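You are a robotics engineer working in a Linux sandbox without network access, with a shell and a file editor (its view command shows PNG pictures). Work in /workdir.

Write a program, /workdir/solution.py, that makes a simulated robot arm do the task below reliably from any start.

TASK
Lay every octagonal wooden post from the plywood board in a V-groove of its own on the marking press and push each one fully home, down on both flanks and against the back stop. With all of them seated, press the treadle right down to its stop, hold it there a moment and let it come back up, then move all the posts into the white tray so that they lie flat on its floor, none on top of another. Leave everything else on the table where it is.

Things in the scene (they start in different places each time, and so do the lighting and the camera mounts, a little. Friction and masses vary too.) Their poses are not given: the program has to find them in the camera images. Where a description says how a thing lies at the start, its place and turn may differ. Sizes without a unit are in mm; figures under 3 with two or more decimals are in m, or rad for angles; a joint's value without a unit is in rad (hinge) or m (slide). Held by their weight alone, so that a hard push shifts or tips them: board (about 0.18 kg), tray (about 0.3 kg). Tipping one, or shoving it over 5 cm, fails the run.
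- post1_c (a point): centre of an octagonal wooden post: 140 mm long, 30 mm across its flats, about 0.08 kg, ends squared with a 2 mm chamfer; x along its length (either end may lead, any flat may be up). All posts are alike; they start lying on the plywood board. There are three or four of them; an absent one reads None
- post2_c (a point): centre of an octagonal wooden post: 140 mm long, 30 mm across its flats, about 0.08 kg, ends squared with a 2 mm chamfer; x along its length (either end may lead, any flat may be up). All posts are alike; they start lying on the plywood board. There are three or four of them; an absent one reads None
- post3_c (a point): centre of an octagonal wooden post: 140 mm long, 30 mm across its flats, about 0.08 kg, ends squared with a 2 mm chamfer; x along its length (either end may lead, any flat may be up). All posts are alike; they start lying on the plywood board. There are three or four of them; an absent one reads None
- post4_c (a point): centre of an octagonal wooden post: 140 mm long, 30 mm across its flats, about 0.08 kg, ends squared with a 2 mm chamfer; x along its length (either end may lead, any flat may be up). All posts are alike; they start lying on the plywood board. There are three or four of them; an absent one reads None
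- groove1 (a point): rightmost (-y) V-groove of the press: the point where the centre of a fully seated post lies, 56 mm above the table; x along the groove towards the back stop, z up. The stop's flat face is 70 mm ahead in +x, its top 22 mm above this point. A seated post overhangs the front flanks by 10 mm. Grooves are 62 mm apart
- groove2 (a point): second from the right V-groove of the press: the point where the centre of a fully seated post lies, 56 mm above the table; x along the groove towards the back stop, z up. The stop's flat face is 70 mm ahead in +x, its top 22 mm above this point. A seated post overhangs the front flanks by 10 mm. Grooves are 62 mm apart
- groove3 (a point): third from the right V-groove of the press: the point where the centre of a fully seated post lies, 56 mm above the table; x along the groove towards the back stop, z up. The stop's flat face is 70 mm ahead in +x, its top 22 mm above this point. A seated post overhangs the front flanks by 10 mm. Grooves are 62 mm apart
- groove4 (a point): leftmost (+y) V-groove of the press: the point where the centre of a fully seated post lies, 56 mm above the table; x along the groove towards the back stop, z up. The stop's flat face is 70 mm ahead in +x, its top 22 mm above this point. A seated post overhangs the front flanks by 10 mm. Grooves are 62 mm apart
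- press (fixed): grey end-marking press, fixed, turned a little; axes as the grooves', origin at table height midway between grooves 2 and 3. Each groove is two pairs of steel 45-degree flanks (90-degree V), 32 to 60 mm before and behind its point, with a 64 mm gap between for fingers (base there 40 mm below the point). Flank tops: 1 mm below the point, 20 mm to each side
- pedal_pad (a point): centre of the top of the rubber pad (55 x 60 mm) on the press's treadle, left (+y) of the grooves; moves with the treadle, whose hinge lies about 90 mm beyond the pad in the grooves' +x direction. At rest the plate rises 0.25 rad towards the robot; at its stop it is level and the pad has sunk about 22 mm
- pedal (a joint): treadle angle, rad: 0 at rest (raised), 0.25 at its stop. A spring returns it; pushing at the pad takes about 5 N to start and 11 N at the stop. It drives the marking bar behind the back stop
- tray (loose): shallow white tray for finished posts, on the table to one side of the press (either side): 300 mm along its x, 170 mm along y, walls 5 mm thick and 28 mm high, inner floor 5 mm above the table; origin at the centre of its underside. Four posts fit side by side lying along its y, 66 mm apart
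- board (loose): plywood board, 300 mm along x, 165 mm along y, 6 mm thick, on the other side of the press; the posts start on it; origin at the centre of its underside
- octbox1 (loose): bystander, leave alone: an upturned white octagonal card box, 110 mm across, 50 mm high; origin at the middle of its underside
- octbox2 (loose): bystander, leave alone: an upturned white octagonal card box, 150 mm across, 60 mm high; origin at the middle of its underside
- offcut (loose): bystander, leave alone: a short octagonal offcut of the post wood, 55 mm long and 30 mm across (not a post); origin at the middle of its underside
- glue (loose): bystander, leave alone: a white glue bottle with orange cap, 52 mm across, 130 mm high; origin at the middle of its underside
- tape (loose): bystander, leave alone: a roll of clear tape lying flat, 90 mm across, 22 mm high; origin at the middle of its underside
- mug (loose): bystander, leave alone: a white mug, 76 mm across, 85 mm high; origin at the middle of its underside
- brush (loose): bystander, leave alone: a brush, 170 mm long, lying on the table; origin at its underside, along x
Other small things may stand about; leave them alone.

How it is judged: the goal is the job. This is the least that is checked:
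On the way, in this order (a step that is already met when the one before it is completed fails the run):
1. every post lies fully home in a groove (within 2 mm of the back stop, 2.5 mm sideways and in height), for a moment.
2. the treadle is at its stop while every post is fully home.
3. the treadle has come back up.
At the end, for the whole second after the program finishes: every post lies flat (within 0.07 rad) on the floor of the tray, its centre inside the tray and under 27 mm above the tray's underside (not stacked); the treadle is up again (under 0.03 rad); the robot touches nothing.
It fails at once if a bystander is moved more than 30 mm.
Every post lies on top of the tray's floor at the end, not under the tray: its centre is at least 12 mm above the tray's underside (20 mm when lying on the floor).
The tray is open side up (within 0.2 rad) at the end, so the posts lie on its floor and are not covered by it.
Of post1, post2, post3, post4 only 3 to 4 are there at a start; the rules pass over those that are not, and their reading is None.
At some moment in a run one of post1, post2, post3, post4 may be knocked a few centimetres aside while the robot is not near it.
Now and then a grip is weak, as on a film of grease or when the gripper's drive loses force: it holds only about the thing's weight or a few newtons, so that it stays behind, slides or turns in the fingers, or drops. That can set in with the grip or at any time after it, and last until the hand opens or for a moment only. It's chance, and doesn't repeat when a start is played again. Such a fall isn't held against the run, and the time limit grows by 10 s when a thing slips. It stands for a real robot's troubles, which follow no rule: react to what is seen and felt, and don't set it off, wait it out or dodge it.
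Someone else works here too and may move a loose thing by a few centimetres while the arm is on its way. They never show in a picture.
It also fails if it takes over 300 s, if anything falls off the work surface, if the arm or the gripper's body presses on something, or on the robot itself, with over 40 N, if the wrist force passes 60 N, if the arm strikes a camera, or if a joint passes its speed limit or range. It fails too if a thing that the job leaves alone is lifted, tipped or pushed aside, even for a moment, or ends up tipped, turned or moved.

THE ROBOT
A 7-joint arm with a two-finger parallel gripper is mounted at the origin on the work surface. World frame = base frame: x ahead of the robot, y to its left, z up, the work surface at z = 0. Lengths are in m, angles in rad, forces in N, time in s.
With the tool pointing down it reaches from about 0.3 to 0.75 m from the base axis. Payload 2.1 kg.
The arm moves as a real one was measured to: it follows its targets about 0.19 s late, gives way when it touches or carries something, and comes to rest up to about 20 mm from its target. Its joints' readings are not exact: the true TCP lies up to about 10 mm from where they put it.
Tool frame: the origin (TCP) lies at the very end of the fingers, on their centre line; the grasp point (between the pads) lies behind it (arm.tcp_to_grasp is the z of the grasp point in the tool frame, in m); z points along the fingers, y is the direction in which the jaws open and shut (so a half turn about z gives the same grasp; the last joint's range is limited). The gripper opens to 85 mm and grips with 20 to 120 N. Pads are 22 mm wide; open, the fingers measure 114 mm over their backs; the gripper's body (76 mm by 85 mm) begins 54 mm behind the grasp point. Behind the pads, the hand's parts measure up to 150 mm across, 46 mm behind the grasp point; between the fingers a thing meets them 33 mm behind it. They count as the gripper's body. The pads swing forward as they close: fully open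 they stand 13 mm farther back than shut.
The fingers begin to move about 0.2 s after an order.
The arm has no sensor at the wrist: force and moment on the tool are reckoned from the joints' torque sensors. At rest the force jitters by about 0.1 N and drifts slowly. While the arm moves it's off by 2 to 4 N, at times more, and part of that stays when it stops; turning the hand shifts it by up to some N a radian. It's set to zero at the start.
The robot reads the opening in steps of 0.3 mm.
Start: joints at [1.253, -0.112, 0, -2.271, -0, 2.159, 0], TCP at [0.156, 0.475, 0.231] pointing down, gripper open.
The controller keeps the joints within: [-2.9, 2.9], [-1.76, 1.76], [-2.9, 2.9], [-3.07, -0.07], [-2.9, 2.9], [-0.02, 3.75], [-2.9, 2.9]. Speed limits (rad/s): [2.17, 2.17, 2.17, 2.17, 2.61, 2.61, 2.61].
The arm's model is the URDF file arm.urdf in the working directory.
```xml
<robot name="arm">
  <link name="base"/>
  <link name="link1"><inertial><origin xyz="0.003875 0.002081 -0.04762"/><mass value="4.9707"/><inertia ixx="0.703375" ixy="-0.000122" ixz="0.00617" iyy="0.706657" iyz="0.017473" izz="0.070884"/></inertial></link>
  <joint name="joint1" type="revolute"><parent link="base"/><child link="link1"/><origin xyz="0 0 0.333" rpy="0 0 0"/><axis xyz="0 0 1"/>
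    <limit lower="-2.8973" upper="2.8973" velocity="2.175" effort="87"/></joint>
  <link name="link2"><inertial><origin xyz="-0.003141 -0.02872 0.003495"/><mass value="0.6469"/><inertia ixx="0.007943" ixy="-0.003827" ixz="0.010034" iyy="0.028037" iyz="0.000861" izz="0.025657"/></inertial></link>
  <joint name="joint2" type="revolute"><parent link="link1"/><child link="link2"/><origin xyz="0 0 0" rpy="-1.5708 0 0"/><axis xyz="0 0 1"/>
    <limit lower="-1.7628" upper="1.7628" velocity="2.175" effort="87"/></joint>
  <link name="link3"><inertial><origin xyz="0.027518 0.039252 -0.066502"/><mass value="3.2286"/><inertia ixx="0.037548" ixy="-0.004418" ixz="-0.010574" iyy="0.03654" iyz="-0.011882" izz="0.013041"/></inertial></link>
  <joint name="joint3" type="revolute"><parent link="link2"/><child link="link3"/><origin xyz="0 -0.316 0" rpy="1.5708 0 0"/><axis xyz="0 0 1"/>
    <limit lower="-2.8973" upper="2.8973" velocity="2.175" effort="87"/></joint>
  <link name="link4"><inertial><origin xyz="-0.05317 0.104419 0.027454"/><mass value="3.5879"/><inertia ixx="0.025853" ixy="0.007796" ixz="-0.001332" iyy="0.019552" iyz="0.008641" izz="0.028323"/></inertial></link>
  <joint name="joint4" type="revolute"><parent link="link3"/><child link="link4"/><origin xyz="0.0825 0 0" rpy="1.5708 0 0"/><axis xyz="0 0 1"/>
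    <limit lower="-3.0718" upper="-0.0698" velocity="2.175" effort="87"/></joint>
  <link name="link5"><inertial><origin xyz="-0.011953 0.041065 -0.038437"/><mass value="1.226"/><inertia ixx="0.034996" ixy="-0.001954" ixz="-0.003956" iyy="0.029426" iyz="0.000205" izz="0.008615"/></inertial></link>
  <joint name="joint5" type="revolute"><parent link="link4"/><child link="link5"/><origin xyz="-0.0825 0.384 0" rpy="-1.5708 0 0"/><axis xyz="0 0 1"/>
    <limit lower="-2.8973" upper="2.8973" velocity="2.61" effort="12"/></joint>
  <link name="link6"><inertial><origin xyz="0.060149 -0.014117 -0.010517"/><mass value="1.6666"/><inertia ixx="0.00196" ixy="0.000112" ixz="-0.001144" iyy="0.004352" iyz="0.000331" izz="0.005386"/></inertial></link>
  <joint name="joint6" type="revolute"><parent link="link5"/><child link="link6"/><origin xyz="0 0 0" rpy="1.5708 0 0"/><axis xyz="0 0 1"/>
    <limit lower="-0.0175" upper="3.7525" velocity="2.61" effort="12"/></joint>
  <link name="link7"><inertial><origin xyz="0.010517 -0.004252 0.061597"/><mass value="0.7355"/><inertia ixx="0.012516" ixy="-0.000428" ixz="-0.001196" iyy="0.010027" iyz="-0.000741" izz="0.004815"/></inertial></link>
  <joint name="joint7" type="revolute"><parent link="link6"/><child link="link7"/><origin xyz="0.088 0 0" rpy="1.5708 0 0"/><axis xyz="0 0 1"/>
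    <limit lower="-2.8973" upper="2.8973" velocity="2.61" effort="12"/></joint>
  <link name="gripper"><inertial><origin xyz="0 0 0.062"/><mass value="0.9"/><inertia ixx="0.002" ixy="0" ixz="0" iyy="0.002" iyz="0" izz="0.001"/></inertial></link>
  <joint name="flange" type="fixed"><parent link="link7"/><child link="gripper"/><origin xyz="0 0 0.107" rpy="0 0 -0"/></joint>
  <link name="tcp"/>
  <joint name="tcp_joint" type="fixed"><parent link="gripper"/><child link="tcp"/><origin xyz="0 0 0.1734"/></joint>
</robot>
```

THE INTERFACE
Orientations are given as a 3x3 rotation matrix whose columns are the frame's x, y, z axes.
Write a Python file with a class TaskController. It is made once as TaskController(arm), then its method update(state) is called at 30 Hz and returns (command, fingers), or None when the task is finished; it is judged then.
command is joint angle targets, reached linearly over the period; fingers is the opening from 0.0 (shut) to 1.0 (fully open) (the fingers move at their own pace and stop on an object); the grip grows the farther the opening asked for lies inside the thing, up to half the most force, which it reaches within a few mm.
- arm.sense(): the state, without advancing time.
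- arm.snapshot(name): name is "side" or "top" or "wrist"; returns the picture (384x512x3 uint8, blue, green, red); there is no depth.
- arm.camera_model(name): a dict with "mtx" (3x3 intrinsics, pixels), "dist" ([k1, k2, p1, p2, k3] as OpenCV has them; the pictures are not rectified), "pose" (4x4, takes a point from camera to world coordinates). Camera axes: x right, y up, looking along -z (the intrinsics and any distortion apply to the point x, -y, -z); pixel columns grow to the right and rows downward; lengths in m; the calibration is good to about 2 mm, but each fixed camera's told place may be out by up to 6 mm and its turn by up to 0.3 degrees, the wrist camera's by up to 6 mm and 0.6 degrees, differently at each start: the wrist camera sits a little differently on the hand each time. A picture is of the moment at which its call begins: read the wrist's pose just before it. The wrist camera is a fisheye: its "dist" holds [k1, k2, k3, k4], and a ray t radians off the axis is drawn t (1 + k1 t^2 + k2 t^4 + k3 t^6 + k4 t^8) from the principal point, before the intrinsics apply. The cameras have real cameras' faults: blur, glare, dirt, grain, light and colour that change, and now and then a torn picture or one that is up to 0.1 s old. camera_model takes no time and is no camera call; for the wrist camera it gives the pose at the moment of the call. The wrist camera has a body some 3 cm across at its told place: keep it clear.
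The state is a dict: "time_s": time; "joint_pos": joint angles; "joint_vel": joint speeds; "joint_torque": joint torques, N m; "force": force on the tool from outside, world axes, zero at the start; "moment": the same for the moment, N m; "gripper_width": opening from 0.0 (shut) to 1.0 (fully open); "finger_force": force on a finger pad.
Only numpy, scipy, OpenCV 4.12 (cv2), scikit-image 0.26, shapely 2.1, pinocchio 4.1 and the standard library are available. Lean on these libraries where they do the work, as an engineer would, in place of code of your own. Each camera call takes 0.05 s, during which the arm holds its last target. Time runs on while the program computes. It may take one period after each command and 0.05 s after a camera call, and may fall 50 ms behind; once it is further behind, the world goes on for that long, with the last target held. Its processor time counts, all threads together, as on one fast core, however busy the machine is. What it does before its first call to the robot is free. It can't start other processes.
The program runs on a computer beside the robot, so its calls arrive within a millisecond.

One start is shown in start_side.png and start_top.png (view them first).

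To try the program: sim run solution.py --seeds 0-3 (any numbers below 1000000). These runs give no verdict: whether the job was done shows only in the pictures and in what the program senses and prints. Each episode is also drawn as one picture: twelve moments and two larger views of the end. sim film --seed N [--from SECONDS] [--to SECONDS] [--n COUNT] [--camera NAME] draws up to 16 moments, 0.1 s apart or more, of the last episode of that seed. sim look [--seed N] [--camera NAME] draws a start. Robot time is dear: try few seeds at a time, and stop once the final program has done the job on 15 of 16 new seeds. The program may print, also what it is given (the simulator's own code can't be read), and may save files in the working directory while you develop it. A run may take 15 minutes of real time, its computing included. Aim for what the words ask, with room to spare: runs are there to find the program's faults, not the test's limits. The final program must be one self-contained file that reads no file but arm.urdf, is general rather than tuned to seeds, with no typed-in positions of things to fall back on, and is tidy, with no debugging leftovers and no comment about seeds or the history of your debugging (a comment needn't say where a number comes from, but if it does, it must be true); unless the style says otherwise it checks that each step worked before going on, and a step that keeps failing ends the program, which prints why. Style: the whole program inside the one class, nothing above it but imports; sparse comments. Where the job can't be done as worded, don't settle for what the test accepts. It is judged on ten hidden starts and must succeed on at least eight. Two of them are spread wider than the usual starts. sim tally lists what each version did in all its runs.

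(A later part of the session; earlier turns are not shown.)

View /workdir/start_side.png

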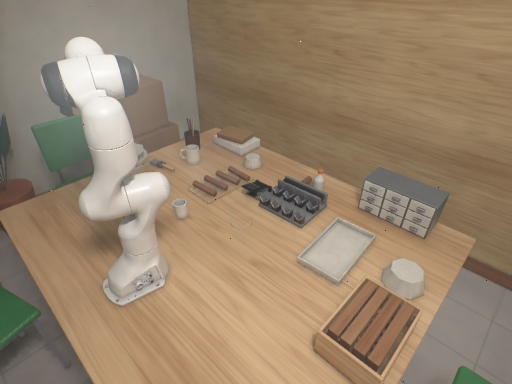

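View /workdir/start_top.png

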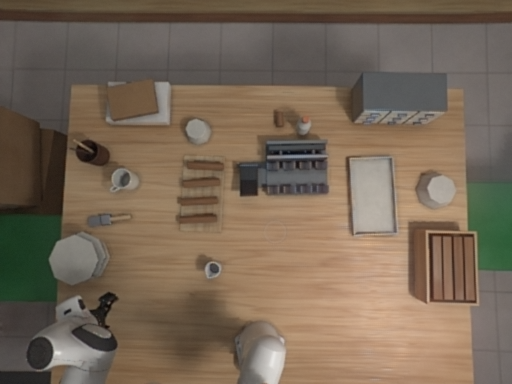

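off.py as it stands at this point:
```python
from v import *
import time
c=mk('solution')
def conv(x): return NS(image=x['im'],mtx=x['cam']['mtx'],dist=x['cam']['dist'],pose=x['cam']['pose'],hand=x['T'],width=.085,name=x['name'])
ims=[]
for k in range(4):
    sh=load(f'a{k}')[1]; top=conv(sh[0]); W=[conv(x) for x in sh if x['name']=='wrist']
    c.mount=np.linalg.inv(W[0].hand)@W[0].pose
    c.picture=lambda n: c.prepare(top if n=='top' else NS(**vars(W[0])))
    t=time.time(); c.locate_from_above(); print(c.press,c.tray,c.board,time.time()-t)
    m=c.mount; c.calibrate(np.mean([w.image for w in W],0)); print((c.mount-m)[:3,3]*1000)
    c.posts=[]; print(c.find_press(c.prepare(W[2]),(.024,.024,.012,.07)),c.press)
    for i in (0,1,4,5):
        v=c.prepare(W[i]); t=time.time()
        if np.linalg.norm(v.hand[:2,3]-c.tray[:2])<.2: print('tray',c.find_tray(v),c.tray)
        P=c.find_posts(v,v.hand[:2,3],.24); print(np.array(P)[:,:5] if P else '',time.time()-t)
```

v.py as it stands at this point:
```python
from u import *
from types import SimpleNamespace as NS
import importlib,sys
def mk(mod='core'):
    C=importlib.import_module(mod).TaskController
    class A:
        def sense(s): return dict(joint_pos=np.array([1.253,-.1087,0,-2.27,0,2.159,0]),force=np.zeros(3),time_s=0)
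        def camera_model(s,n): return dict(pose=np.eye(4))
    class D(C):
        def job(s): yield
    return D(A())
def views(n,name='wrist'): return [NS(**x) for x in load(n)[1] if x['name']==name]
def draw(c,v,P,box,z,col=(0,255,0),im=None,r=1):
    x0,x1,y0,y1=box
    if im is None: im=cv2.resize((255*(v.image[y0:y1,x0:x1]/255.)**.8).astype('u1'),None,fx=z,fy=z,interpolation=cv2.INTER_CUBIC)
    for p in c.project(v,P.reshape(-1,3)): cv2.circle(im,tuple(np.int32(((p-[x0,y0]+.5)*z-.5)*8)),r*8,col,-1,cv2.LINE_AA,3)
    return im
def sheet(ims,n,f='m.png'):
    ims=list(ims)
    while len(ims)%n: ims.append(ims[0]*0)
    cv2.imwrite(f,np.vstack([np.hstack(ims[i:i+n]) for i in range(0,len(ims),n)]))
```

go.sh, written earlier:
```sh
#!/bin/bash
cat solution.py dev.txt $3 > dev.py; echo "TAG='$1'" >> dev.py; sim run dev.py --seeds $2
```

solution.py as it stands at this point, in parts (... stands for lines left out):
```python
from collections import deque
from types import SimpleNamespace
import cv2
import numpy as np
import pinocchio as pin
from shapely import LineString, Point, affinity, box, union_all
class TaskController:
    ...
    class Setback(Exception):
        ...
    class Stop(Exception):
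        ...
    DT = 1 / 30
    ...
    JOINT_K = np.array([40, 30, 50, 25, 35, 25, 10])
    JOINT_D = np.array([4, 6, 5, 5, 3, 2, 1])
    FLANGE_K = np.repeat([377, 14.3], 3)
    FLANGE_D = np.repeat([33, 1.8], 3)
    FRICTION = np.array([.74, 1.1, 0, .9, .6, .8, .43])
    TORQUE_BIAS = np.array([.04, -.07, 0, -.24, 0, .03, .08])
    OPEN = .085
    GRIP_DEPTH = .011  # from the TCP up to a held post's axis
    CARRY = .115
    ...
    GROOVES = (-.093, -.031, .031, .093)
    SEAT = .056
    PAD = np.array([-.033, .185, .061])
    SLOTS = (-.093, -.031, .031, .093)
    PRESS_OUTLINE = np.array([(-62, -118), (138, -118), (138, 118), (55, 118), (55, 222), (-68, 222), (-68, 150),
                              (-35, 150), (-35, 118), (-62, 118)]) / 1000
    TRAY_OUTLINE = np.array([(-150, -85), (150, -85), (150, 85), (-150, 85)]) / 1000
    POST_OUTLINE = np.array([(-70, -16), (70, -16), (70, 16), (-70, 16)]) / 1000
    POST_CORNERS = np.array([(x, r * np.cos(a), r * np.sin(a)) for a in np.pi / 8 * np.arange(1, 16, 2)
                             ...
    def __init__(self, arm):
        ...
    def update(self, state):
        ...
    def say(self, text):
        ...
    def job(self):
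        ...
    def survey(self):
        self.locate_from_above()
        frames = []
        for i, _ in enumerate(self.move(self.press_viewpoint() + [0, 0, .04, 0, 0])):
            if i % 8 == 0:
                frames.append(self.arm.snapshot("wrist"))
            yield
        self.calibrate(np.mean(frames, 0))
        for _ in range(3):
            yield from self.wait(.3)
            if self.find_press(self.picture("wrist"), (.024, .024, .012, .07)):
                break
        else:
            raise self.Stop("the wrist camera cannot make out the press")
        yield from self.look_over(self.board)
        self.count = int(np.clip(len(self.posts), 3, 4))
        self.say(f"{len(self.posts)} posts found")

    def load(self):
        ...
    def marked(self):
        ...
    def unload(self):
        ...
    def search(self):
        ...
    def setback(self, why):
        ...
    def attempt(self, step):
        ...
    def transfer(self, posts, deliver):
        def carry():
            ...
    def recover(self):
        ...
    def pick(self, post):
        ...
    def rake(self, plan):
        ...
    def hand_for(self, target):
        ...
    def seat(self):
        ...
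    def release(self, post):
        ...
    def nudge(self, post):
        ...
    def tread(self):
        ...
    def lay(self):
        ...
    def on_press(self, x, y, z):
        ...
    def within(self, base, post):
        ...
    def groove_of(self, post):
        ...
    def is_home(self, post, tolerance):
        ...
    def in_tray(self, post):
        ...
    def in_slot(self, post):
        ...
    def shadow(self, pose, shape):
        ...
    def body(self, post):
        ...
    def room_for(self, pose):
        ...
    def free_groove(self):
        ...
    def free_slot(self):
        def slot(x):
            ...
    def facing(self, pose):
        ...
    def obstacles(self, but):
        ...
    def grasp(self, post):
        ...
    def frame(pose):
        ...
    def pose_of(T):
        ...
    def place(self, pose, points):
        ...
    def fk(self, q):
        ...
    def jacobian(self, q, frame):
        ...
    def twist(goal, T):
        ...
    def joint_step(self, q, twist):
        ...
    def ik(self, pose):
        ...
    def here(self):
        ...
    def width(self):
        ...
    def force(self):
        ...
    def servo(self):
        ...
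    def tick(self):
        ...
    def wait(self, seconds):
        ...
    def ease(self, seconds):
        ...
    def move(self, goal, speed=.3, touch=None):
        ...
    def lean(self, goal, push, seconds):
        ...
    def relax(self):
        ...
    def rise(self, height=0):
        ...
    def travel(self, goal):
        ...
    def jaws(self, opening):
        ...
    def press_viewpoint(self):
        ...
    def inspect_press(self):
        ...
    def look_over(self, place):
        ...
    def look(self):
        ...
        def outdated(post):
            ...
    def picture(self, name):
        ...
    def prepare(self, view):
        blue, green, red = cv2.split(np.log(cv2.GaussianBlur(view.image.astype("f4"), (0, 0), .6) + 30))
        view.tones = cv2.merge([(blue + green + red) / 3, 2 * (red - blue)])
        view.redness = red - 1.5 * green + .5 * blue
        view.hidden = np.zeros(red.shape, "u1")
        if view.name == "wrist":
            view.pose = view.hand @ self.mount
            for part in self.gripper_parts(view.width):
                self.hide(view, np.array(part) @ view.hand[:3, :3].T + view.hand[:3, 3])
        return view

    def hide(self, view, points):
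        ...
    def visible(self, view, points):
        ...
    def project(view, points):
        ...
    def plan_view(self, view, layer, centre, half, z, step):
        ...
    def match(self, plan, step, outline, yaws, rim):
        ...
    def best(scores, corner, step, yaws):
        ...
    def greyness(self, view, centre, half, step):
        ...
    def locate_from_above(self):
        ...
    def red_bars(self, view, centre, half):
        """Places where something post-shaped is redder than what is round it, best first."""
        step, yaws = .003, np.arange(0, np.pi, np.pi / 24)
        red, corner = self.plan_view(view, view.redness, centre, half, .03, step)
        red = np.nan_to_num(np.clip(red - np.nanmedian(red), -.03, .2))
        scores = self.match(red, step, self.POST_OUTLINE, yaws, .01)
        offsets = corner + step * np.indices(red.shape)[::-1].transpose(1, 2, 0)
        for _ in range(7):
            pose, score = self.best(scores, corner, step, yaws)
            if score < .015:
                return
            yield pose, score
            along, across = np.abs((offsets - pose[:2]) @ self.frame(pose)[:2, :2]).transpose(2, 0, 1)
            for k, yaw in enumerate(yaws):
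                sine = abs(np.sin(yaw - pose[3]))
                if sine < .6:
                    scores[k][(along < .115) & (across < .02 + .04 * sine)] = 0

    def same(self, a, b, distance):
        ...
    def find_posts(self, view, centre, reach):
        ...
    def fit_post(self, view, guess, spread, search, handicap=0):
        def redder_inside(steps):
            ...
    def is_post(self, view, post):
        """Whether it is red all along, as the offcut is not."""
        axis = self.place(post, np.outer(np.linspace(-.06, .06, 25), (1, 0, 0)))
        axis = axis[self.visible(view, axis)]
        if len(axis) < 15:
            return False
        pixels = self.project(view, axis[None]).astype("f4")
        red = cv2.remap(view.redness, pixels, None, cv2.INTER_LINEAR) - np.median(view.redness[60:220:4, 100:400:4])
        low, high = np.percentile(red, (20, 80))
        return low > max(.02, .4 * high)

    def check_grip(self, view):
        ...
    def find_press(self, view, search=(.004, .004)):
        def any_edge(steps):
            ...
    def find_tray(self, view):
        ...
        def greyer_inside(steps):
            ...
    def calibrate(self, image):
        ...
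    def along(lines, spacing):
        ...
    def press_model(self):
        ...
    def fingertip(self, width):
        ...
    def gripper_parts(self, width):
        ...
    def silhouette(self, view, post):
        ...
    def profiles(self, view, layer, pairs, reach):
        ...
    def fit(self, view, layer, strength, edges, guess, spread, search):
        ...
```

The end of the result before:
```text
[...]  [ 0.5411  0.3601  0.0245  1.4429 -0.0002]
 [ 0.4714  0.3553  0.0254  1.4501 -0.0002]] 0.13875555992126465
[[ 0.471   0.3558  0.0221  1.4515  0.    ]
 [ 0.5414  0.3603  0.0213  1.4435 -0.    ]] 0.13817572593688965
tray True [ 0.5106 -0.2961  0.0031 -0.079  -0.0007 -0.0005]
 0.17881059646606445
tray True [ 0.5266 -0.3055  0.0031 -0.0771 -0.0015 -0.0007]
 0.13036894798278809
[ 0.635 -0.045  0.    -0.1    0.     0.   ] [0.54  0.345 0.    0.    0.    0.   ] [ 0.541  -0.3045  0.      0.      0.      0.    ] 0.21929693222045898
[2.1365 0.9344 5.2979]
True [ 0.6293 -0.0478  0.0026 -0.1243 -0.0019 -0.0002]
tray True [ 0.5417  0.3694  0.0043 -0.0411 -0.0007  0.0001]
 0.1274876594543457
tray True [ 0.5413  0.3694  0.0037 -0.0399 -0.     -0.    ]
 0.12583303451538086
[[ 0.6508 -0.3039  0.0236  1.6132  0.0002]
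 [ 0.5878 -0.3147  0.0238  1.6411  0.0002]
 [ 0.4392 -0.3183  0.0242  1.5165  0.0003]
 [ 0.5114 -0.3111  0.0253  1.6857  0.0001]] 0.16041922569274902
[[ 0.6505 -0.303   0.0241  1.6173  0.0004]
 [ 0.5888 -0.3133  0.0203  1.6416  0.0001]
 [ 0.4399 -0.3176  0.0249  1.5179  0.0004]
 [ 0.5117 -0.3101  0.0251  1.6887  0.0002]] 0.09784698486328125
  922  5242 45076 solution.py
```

```bash
cd /workdir; cat >> off.py <<'E'
        if (k,i) in ((0,1),(1,4),(1,5),(2,0),(2,1),(3,5)):
            box=(100,400,80,300); im=draw(c,v,np.zeros((1,3)),box,2); v2=NS(**vars(v)); v2.image=cv2.cvtColor((100+(v.redness-np.median(v.redness))*600).clip(0,255).astype('u1'),cv2.COLOR_GRAY2BGR); im2=draw(c,v2,np.zeros((1,3)),box,2)
            for p in P: im=draw(c,v,c.place(p,c.silhouette(v,p)[:,0]),box,2,im=im)
            ims+=[im,im2]
sheet(ims,4)
E
python3 off.py >/dev/null
```

View /workdir/m.png

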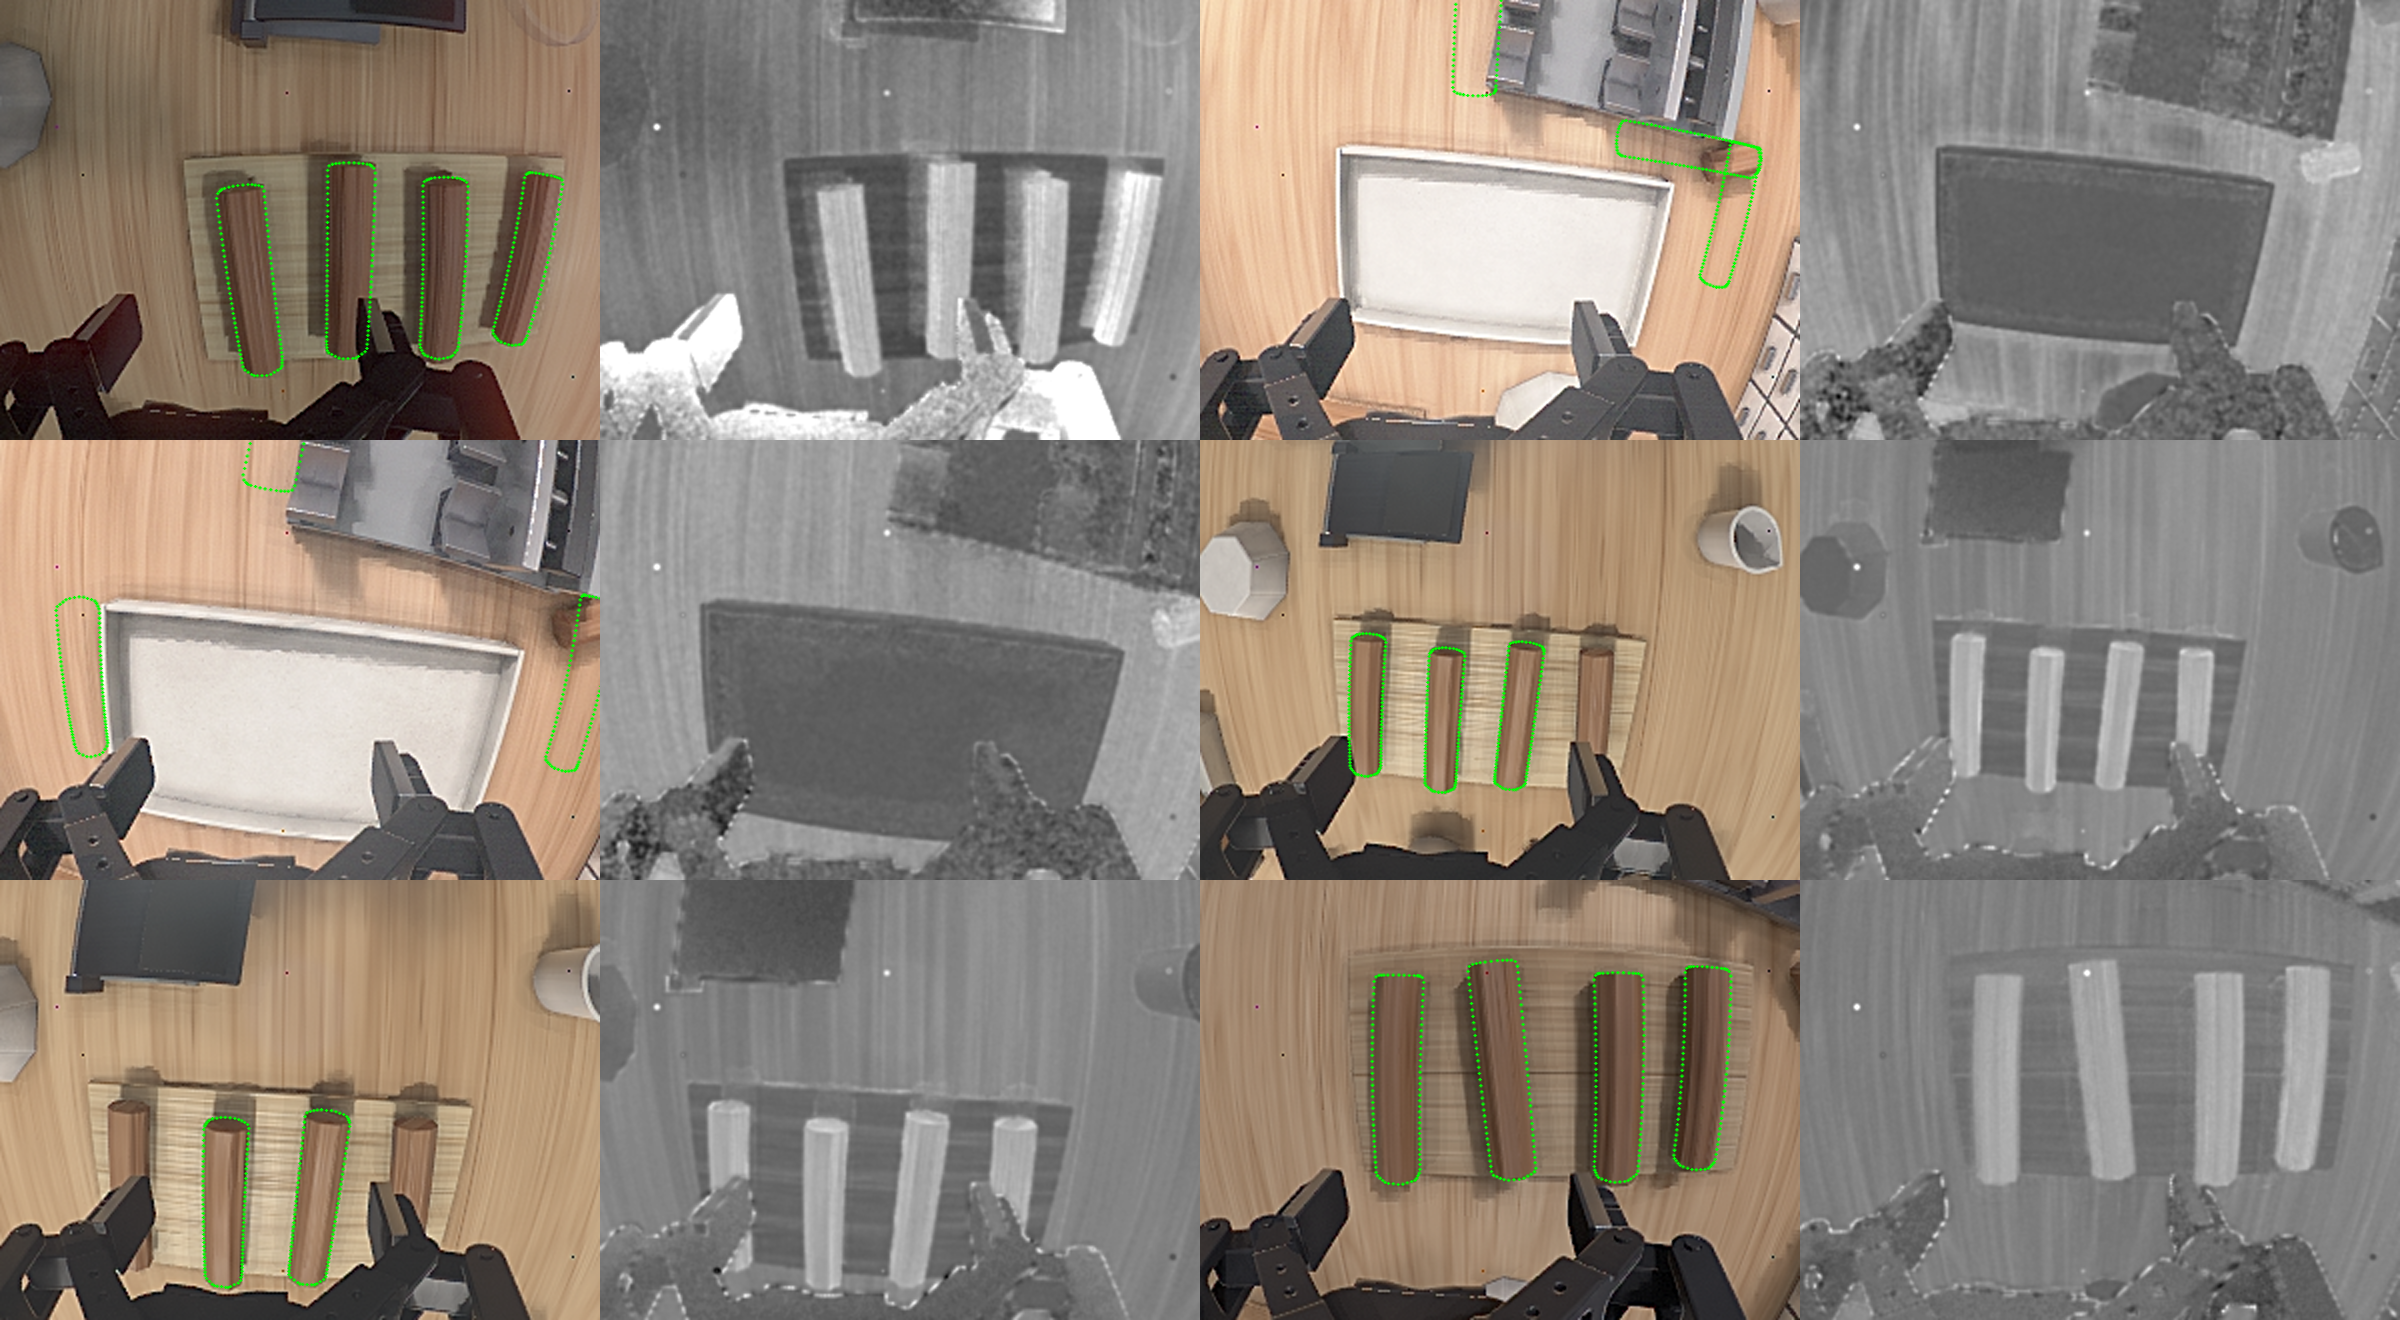

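```bash
cd /workdir; python3 - <<'E'
s=open('solution.py').read()
s=s.replace('''        view.redness = red - 1.5 * green + .5 * blue
''','''        redness, table = red - 1.55 * green + .55 * blue, np.s_[20:220:3, 90:420:3] if view.name == "wrist" else np.s_[100:300:3, 90:420:3]
        warmth = view.tones[table][..., 1]
        view.redness = redness - np.median(redness[table][warmth > np.percentile(warmth, 35)])
''')
s=s.replace("np.clip(red - np.nanmedian(red), -.03, .2)","np.clip(red, 0, .2)")
s=s.replace(" - np.median(view.redness[60:220:4, 100:400:4])","").replace("low > max(.02, .4 * high)","low > max(.03, .4 * high)")
s=s.replace("(.024, .024, .012, .07)","(.026, .026, .01, .09)")
open('solution.py','w').write(s)
E
python3 off.py | grep -c .; python3 off.py | sed -n 18,36p; time ./go.sh c 0; cat d/c_0.txt
```

```text
57
True [ 0.5737 -0.1284  0.0047 -0.173  -0.0028 -0.0022]
[[ 0.6154  0.2783  0.0271  1.6039 -0.    ]
 [ 0.5413  0.2715  0.0261  1.5903 -0.0003]
 [ 0.4754  0.2639  0.0254  1.4752 -0.0001]
 [ 0.3989  0.2732  0.0235  1.6415 -0.    ]] 0.14850687980651855
[[ 0.5401  0.2717  0.0258  1.5919 -0.0004]
 [ 0.3977  0.273   0.0227  1.6433 -0.    ]
 [ 0.4744  0.264   0.0255  1.4763 -0.0001]
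 [ 0.6169  0.2779  0.0221  1.6053 -0.    ]] 0.1530756950378418
tray True [ 0.5089 -0.3821  0.0051 -0.0882  0.0008 -0.0035]
 0.18556523323059082
tray True [ 0.5094 -0.3799  0.0027 -0.0868  0.0004 -0.0009]
 0.15781784057617188
[ 0.56 -0.03  0.   -0.15  0.    0.  ] [ 0.51  -0.285  0.    -0.06   0.     0.   ] [0.4675 0.358  0.     0.     0.     0.    ] 0.2156047821044922
[-2.2284  1.5135  0.8511]
True [ 0.5548 -0.032   0.0039 -0.1578 -0.0009  0.002 ]
[[ 0.6164  0.3444  0.0255  1.3957 -0.0003]
 [ 0.5411  0.3601  0.0245  1.443  -0.0002]
 [ 0.4714  0.3552  0.0255  1.45   -0.0002]] 0.1524806022644043
seed 0: ran (87.11 s, 4.46 s of it while the program computed)
  peaks (forces smoothed over 0.04 s; joint_speed as a share of its limit): {'wrist_N': 13.3, 'joint_speed': 0.57}; upsets: ['post1 knocked at 52.8 s']
  printed:
      6.1 s  4 posts found
     34.0 s  the post is no longer there
     80.6 s  the post has turned in the fingers
     85.5 s  stopped: the post has turned in the fingers
    saved c_0
seed 0 drawn, picture: /workdir/pics/film_8_0.png
1 run
  3.4 mount [-1.5  2.6  4.8]
  6.1 look#3 at [ 503.   316.   170.  1570.8    0. ] press [ 576.1 -127.4    1.7 -173.1   -0.2   -5.5] tray [ 515. -370.    0.  -60.] False grip  known 4
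  6.1       loose [ 614.   278.8   26.  1604.1   -0.2]
  6.1       loose [ 397.4  273.6   22.8 1640.5   -0.1]
  6.1       loose [ 539.8  272.2   25.  1591.5   -0.1]
  6.1       loose [ 473.9  265.    23.6 1476.4   -0. ]
  6.1 SAY 4 posts found
  8.4 look#4 at [ 614.   278.9   62.  1604.1   -0.2] press [ 576.1 -127.4    1.7 -173.1   -0.2   -5.5] tray [ 515. -370.    0.  -60.] False grip  known 4
  8.4       loose [ 472.9  266.7   19.6 1473.5   -0.3]
  8.4       loose [ 613.6  281.    21.5 1608.3   -0.2]
  8.4       loose [ 555.6  256.    59.8 1599.3    0.2]
 14.6 look#6 at [ 553.2 -216.6  105.3 -172.4 -217.9] press [ 578.1 -127.8    2.  -169.6   -0.8   -1.1] tray [ 511.2 -379.7    6.1 -100.5] True grip [ -0.5  -0.9   2.8 -10.2 208.3] known 3
 21.7 look#7 at [ 472.9  266.7   55.6 1473.5   -0.3] press [ 578.1 -127.8    2.  -169.6   -0.8   -1.1] tray [ 511.2 -379.7    6.1 -100.5] False grip  known 4
 21.7       loose [ 473.   264.3   20.1 1477.9   -0.2]
 21.7       loose [ 408.1  254.    52.2 1640.3    0. ]
 27.8 look#9 at [ 574.2 -157.7  100.7 -167.3  -43.5] press [ 576.7 -127.3    1.1 -169.8    0.8   -2.1] tray [ 511.2 -379.7    6.1 -100.5] False grip [-4.6 -0.5  8.8 -5.3 40.5] known 4
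 27.8       groove [ -0.4  -0.6  -0.6 -14.4  -0.7]
 27.8       loose [ 549.1 -270.6   18.6 2811.9 -301. ]
 34.0 look#10 at [ 546.  -269.6   86.7 -329.7  301. ] press [ 576.7 -127.3    1.1 -169.8    0.8   -2.1] tray [ 512.  -381.5    8.   -91.2] True grip  known 4
 34.0       loose [ 570.  -153.9   44.5 2979.     0.2]
 34.0       loose [ 542.6 -215.4   45.6 2972.7    0. ]
 34.0 SAY the post is no longer there
 36.6 look#11 at [  548.9  -304.4   170.  -1489.3     0. ] press [ 576.7 -127.3    1.1 -169.8    0.8   -2.1] tray [ 509.1 -376.4    3.4  -87.6] True grip  known 4
 36.6       groove [ 2.1 -2.5  4.7  4.7 -0.9]
 36.6       groove [ 2.  -1.2  6.7 -3.1 -0.9]
 40.7 look#12 at [ 555.6  256.    95.8 1599.3    0.2] press [ 576.7 -127.3    1.1 -169.8    0.8   -2.1] tray [ 509.1 -376.4    3.4  -87.6] False grip  known 4
 40.7       loose [ 396.   274.9   20.6 1642.1   -0.2]
 40.7       loose [ 538.2  273.1   25.1 1594.4   -0.3]
 42.8 look#13 at [ 538.2  273.1   61.1 1594.4   -0.3] press [ 576.7 -127.3    1.1 -169.8    0.8   -2.1] tray [ 509.1 -376.4    3.4  -87.6] False grip  known 4
 42.8       loose [ 394.5  274.8   19.5 1641.9   -0.3]
 42.8       loose [ 537.9  273.9   20.3 1592.6   -0.2]
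 48.1 look#15 at [ 575.1  -94.7  103.6 -167.4 -156.1] press [ 575.  -126.5    2.6 -175.6   -2.3   -0.3] tray [ 509.1 -376.4    3.4  -87.6] False grip [ -1.2  -0.9   4.7 -11.  151.2] known 3
 48.1       loose [ 558.9 -211.7   68.6 -103.7    0.2]
 48.1       groove [ -8.9   2.6   5.6 -36.2   2.5]
 54.0 look#16 at [ 558.8 -212.7  104.6 -103.7    0.2] press [ 577.8 -127.9   -0.1 -171.3   -0.1   -4. ] tray [ 502.  -399.6   -7.4 -100.7] True grip  known 4
 54.0       groove [ 0.3  3.1 -7.  -0.8  0. ]
 54.0       groove [-15.9  -0.3   6.9   8.4   0. ]
 54.0       groove [-0.8  1.4  6.   4.8  0. ]
 57.8 look#18 at [ 553.8 -216.4  104.5 -168.3   -0. ] press [ 578.  -127.6   -0.9 -170.4   -0.6   -1.2] tray [ 511.3 -380.     7.4 -100.1] True grip [ 0.5 -1.4  1.2 -6.3 -0.4] known 3
 57.8       loose [ 555.7 -156.3   64.4 2971.4    0.1]
 57.8       groove [ 0.7  2.  -5.1 -4.5  0.4]
 63.6 look#19 at [ 555.7 -156.2  100.4 -170.2   -0.1] press [ 576.4 -127.9    0.4 -172.2    0.3   -0.2] tray [ 511.3 -380.     7.4 -100.1] False grip  known 4
 63.6       loose [ 570.4 -156.    65.2 2983.6   -0.1]
 63.6       loose [ 575.1  -89.6   20.5 3013.4 -205. ]
 63.6       loose [ 547.4 -225.6   35.5 2655.4 -264.7]
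 65.6 look#20 at [ 570.4 -156.   101.2 -157.9    0.1] press [ 576.6 -127.4    0.2 -171.     0.1   -1.2] tray [ 511.3 -380.     7.4 -100.1] False grip  known 4
 65.6       groove [-0.5 -0.   5.2  3.2 -0.1]
 65.6       loose [ 571.5 -156.2   63.9 2974.1    0.1]
 65.6       groove [-0.4  1.1  3.3 -7.3 -0.2]
 69.4 look#22 at [ 563.  -157.1   99.1 -163.7    0. ] press [ 576.8 -127.2   -0.4 -172.5    0.3    0.3] tray [ 511.3 -380.     7.4 -100.1] False grip [ 0.2  0.6  7.2 -8.4 28.1] known 3
 69.4       loose [ 583.4  -91.3   25.7 2998.2 -269.5]
 69.4       loose [ 558.8 -223.1   49.3 2809.4 -279.6]
 75.3 look#23 at [ 555.9 -222.1   85.6 -332.2  279.6] press [ 576.5 -128.1   -2.4 -169.6   -1.6   -5.3] tray [ 498.3 -400.9   -6.1  -97.3] True grip  known 4
 75.3       loose [ 571.5 -158.9   62.1 2980.6   -0. ]
 75.3       groove [-0.8 -0.8  1.1 -2.5  1.4]
 75.3       loose [ 556.4 -220.8   43.  2970.6   -0.1]
 77.7 look#24 at [ 556.3 -221.7   92.1 -171.     0.1] press [ 577.7 -127.8   -0.5 -170.9    0.    -1.7] tray [ 502.3 -399.2   -6.4  -99.1] True grip  known 4
 77.7       loose [ 584.5  -92.9   47.1 2973.7    0.1]
 77.7       loose [ 557.4 -148.7   18.8 2972.4    0.1]
 77.7       loose [ 562.2 -220.5   45.6 2966.2    0. ]
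 80.6 SAY the post has turned in the fingers
 85.5 SAY stopped: the post has turned in the fingers

real	1m34.673s
user	0m0.027s
sys	0m0.004s
```

```bash
cd /workdir; cat > ov.py <<'E'
from v import *
c=mk('solution')
def restore(x):
    c.mount=x['mount']; c.press=x['press']; c.tray=x['tray']; c.board=x['board']; c.posts=list(x['posts']); c.holding=x['holding']; c.grip=x['grip']
    return c.prepare(NS(**{k:x[k] for k in 'name image mtx dist pose hand width'.split()}))
def relook(x):
    v=restore(x); c.picture=lambda n:v; c.wait=lambda t:iter(()); c.seen=[]
    try: list(c.look())
    except c.Setback as e: print(e)
    return v
def panel(x,i,redo=False,red=True,z=2,box=(60,450,50,310)):
    if redo and x['kind']=='look': v=relook(x); A=dict(seen=c.seen,grip=c.grip,press=c.press,tray=c.tray)
    else: v=restore(x); A=x.get('after',dict(seen=[],grip=x['grip'],press=x['press'],tray=x['tray']))
    im=draw(c,v,np.zeros((1,3)),box,z); v2=NS(**vars(v)); v2.image=cv2.cvtColor((70+v.redness*700).clip(0,255).astype('u1'),cv2.COLOR_GRAY2BGR); v2.image[v.hidden>0,0]=0; im2=draw(c,v2,np.zeros((1,3)),box,z)
    for p in A['seen']: draw(c,v,c.place(p,c.silhouette(v,p)[:,0]),box,z,im=im)
    if x['holding'] and A['grip'] is not None:
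        p=c.pose_of(v.hand@c.frame((0,0,0,0,0,np.pi))@c.frame(A['grip'])); draw(c,v,c.place(p,c.silhouette(v,p)[:,0]),box,z,(255,255,0),im)
    k=np.c_[c.TRAY_OUTLINE,[.028]*4]; draw(c,v,c.place(A['tray'],c.along(zip(k,np.roll(k,-1,0)),.015)[:,0]),box,z,(255,0,0),im)
    cv2.putText(im,'%d  %.1f'%(i,x['t']),(5,20),0,.7,(255,0,0),2)
    return [im,im2] if red else [im]
if __name__=='__main__':
    sh=load(sys.argv[1])[1]; o=sys.argv[3] if len(sys.argv)>3 else ''
    sheet(sum([panel(sh[int(i)],int(i),'r' in o,'n' not in o,z=1.6) for i in sys.argv[2].split(',')],[]),3 if 'n' in o else 4)
E
python3 ov.py c_0 3,4,5,6,9,16,18,20
```

View /workdir/m.png

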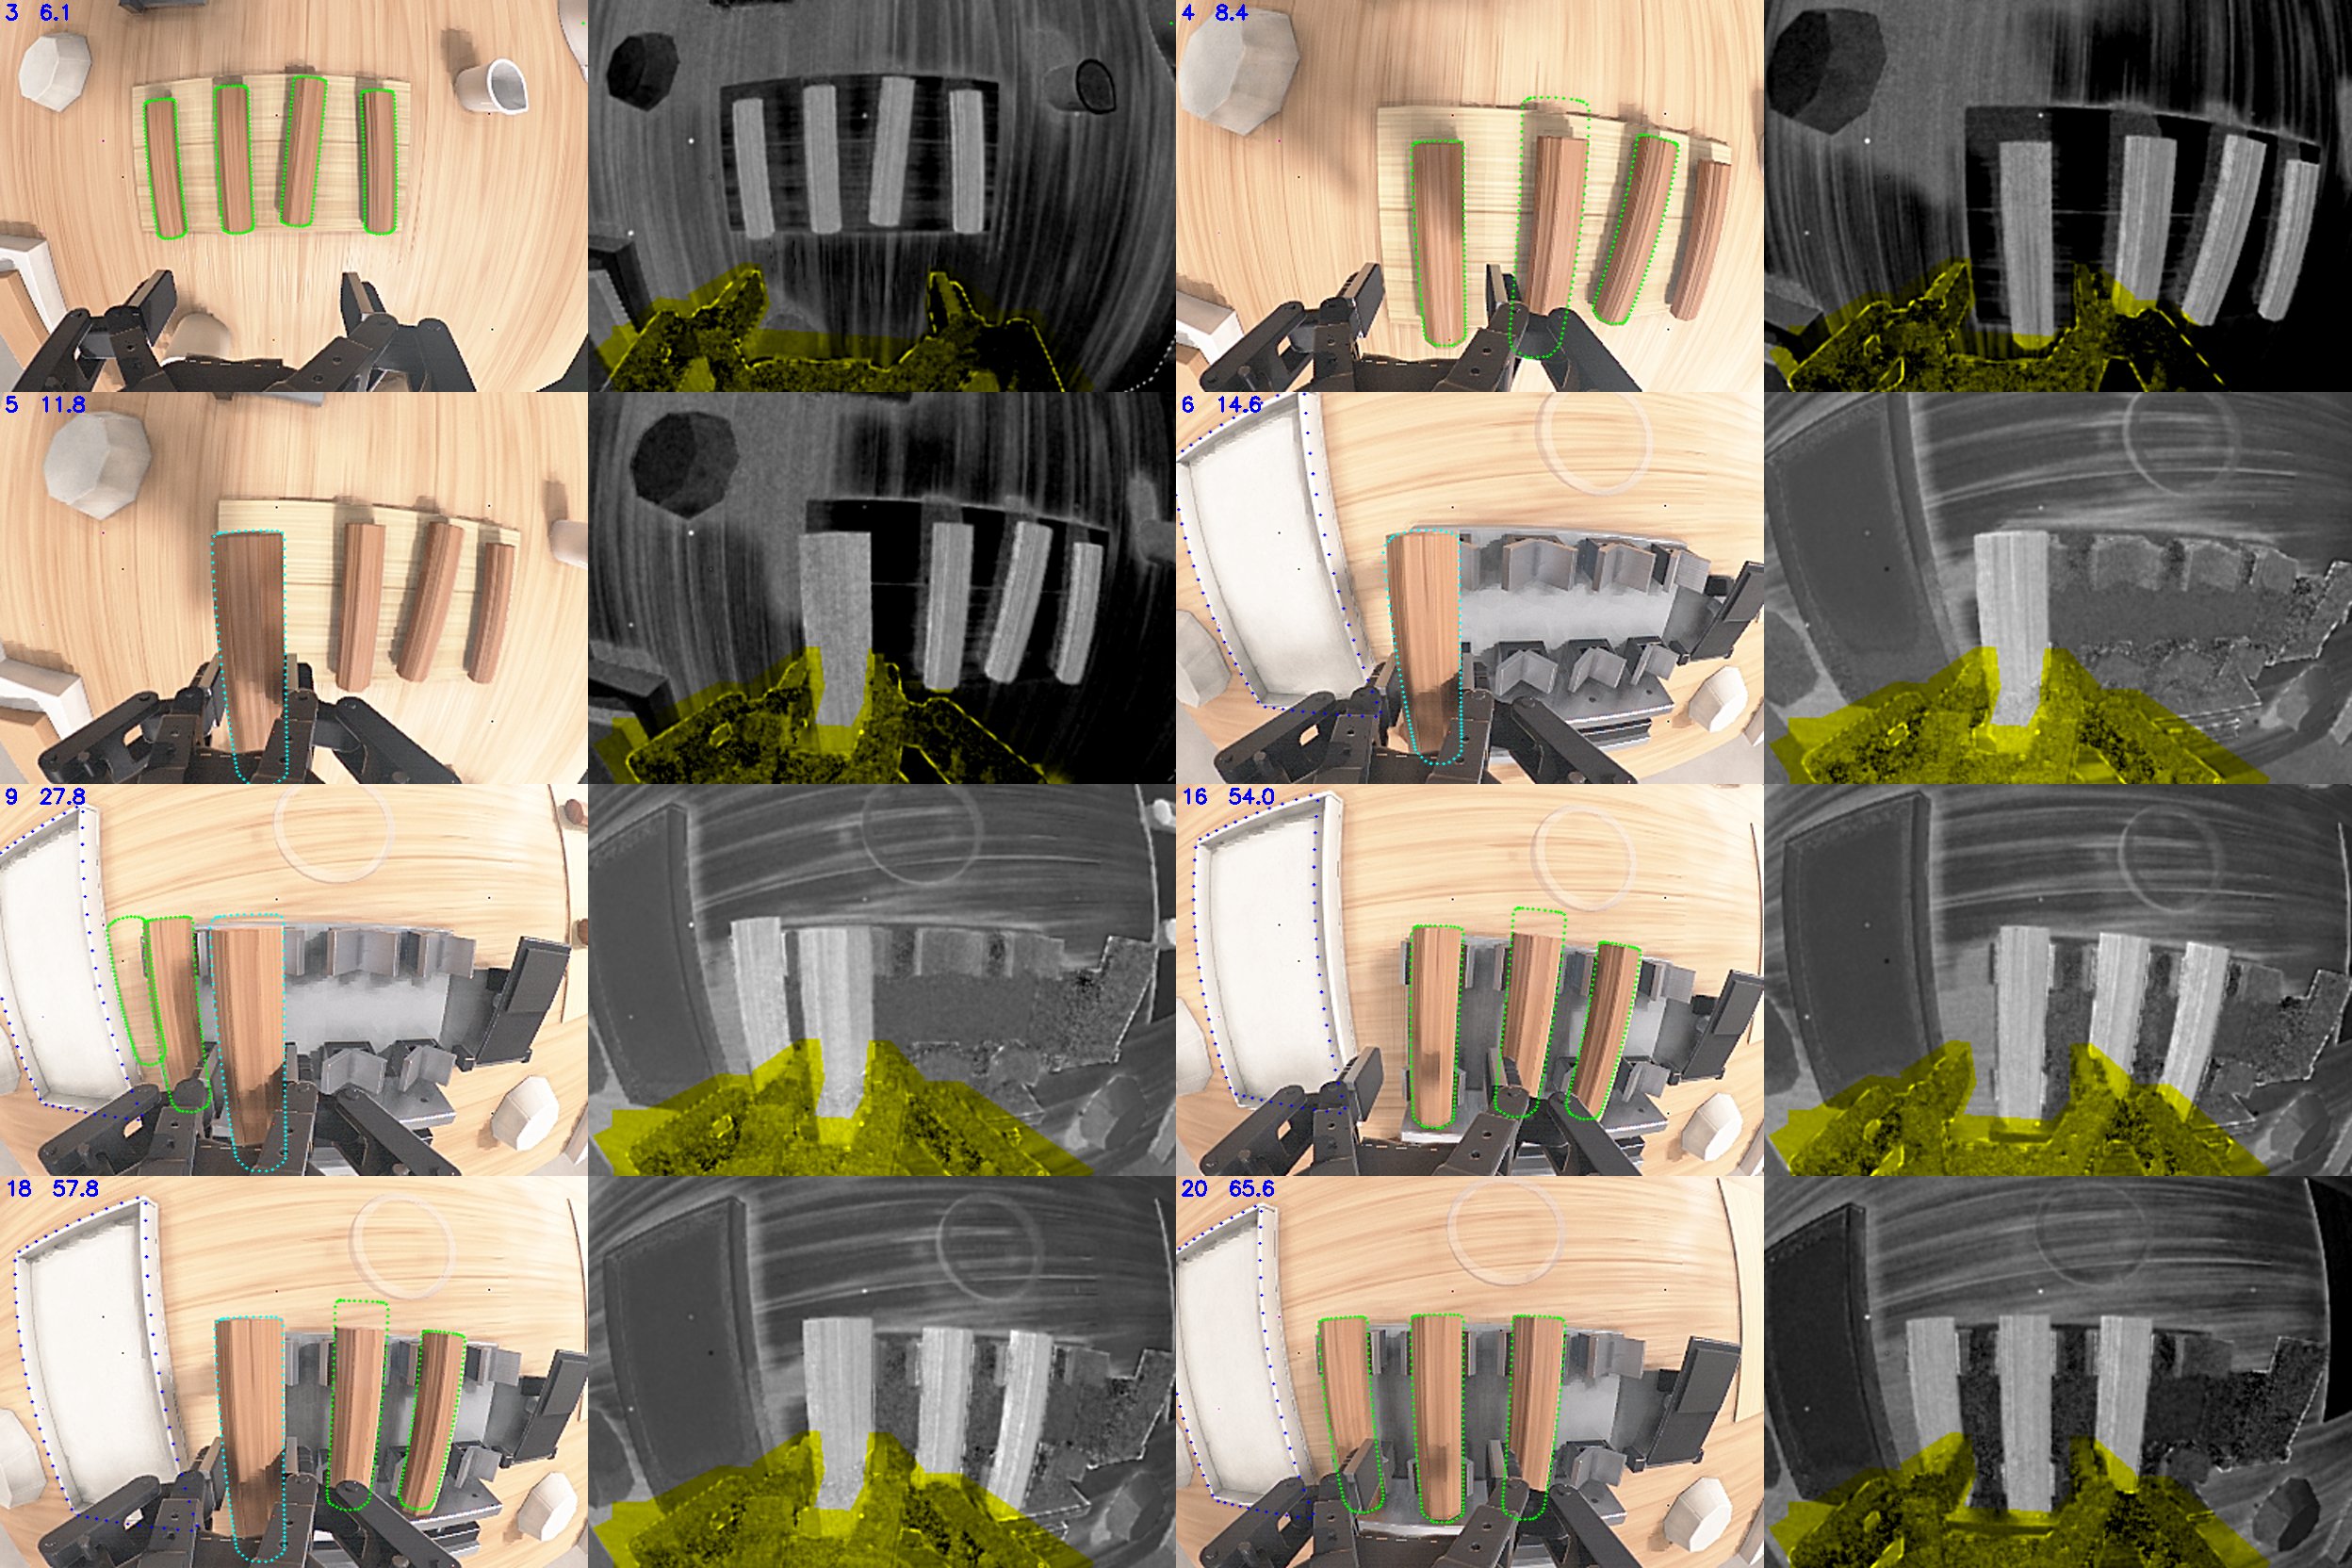

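```bash
cd /workdir; python3 - <<'E'
from v import *
np.set_printoptions(precision=2,suppress=True)
c=mk('solution')
def conv(x): return NS(image=x['im'],mtx=x['cam']['mtx'],dist=x['cam']['dist'],pose=x['cam']['pose'],hand=x['T'],width=.085,name=x['name'])
def col(v,P):
    uv=np.int32(c.project(v,P)); m=cv2.blur(v.image,(3,3))[uv[:,1],uv[:,0]].astype(float); L=np.log(m+30)
    f=np.c_[L.mean(1),L[:,2]-L[:,1],L[:,1]-L[:,0]]
    return '%s %s'%(np.median(f,0),f.std(0)[1:])
for k in range(4):
    sh=load(f'a{k}')[1]; top=conv(sh[0]); W=[conv(x) for x in sh if x['name']=='wrist']
    c.mount=np.linalg.inv(W[0].hand)@W[0].pose
    c.picture=lambda n: c.prepare(top if n=='top' else NS(**vars(W[0])))
    c.locate_from_above()
    v=c.prepare(W[0 if k<3 else 4]); P=c.find_posts(v,v.hand[:2,3],.24)
    ax=np.outer(np.linspace(-.05,.05,20),(1,0,0))
    print(k,'post',col(v,np.concatenate([c.place(p,ax+[0,y,.01]) for p in P for y in (-.008,0,.008)])),'board',col(v,np.concatenate([c.place(p,ax+[0,y,-.015]) for p in P for y in (-.035,.035)])),
      'table',col(v,np.concatenate([c.place(c.board,ax+[y,0,0]) for y in (-.2,.2,.22)])))
    v=c.prepare(W[2]); print('    press',col(v,c.place(c.press,ax[:,[1,0,2]]*2+[0,0,.016])),'tray',col(v,c.place(c.tray,ax)),'table',col(v,c.place(c.press,ax[:,[1,0,2]]*2+[-.12,0,0])))
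E
```

```text
0 post [4.35 0.25 0.13] [0.03 0.02] board [4.66 0.09 0.17] [0.02 0.01] table [4.63 0.18 0.17] [0.05 0.02]
    press [ 4.67 -0.04 -0.06] [0.   0.01] tray [ 4.98 -0.01 -0.01] [0. 0.] table [4.86 0.19 0.2 ] [0.01 0.01]
1 post [5.13 0.3  0.22] [0.02 0.03] board [5.41 0.13 0.2 ] [0.03 0.02] table [5.36 0.2  0.21] [0.04 0.02]
    press [ 5.34  0.01 -0.01] [0. 0.] tray [5.58 0.03 0.03] [0. 0.] table [5.41 0.18 0.21] [0.03 0.03]
2 post [4.8  0.26 0.23] [0.02 0.02] board [5.25 0.12 0.2 ] [0.02 0.02] table [5.13 0.18 0.24] [0.03 0.01]
    press [ 5.01 -0.02  0.01] [0.   0.01] tray [5.22 0.03 0.04] [0. 0.] table [5.06 0.19 0.24] [0.02 0.02]
3 post [4.65 0.26 0.18] [0.01 0.02] board [4.93 0.15 0.17] [0.01 0.01] table [5.01 0.2  0.2 ] [0.02 0.01]
    press [ 4.79  0.02 -0.04] [0.   0.02] tray [5.22 0.03 0.  ] [0. 0.] table [5.03 0.17 0.18] [0.01 0.01]
```

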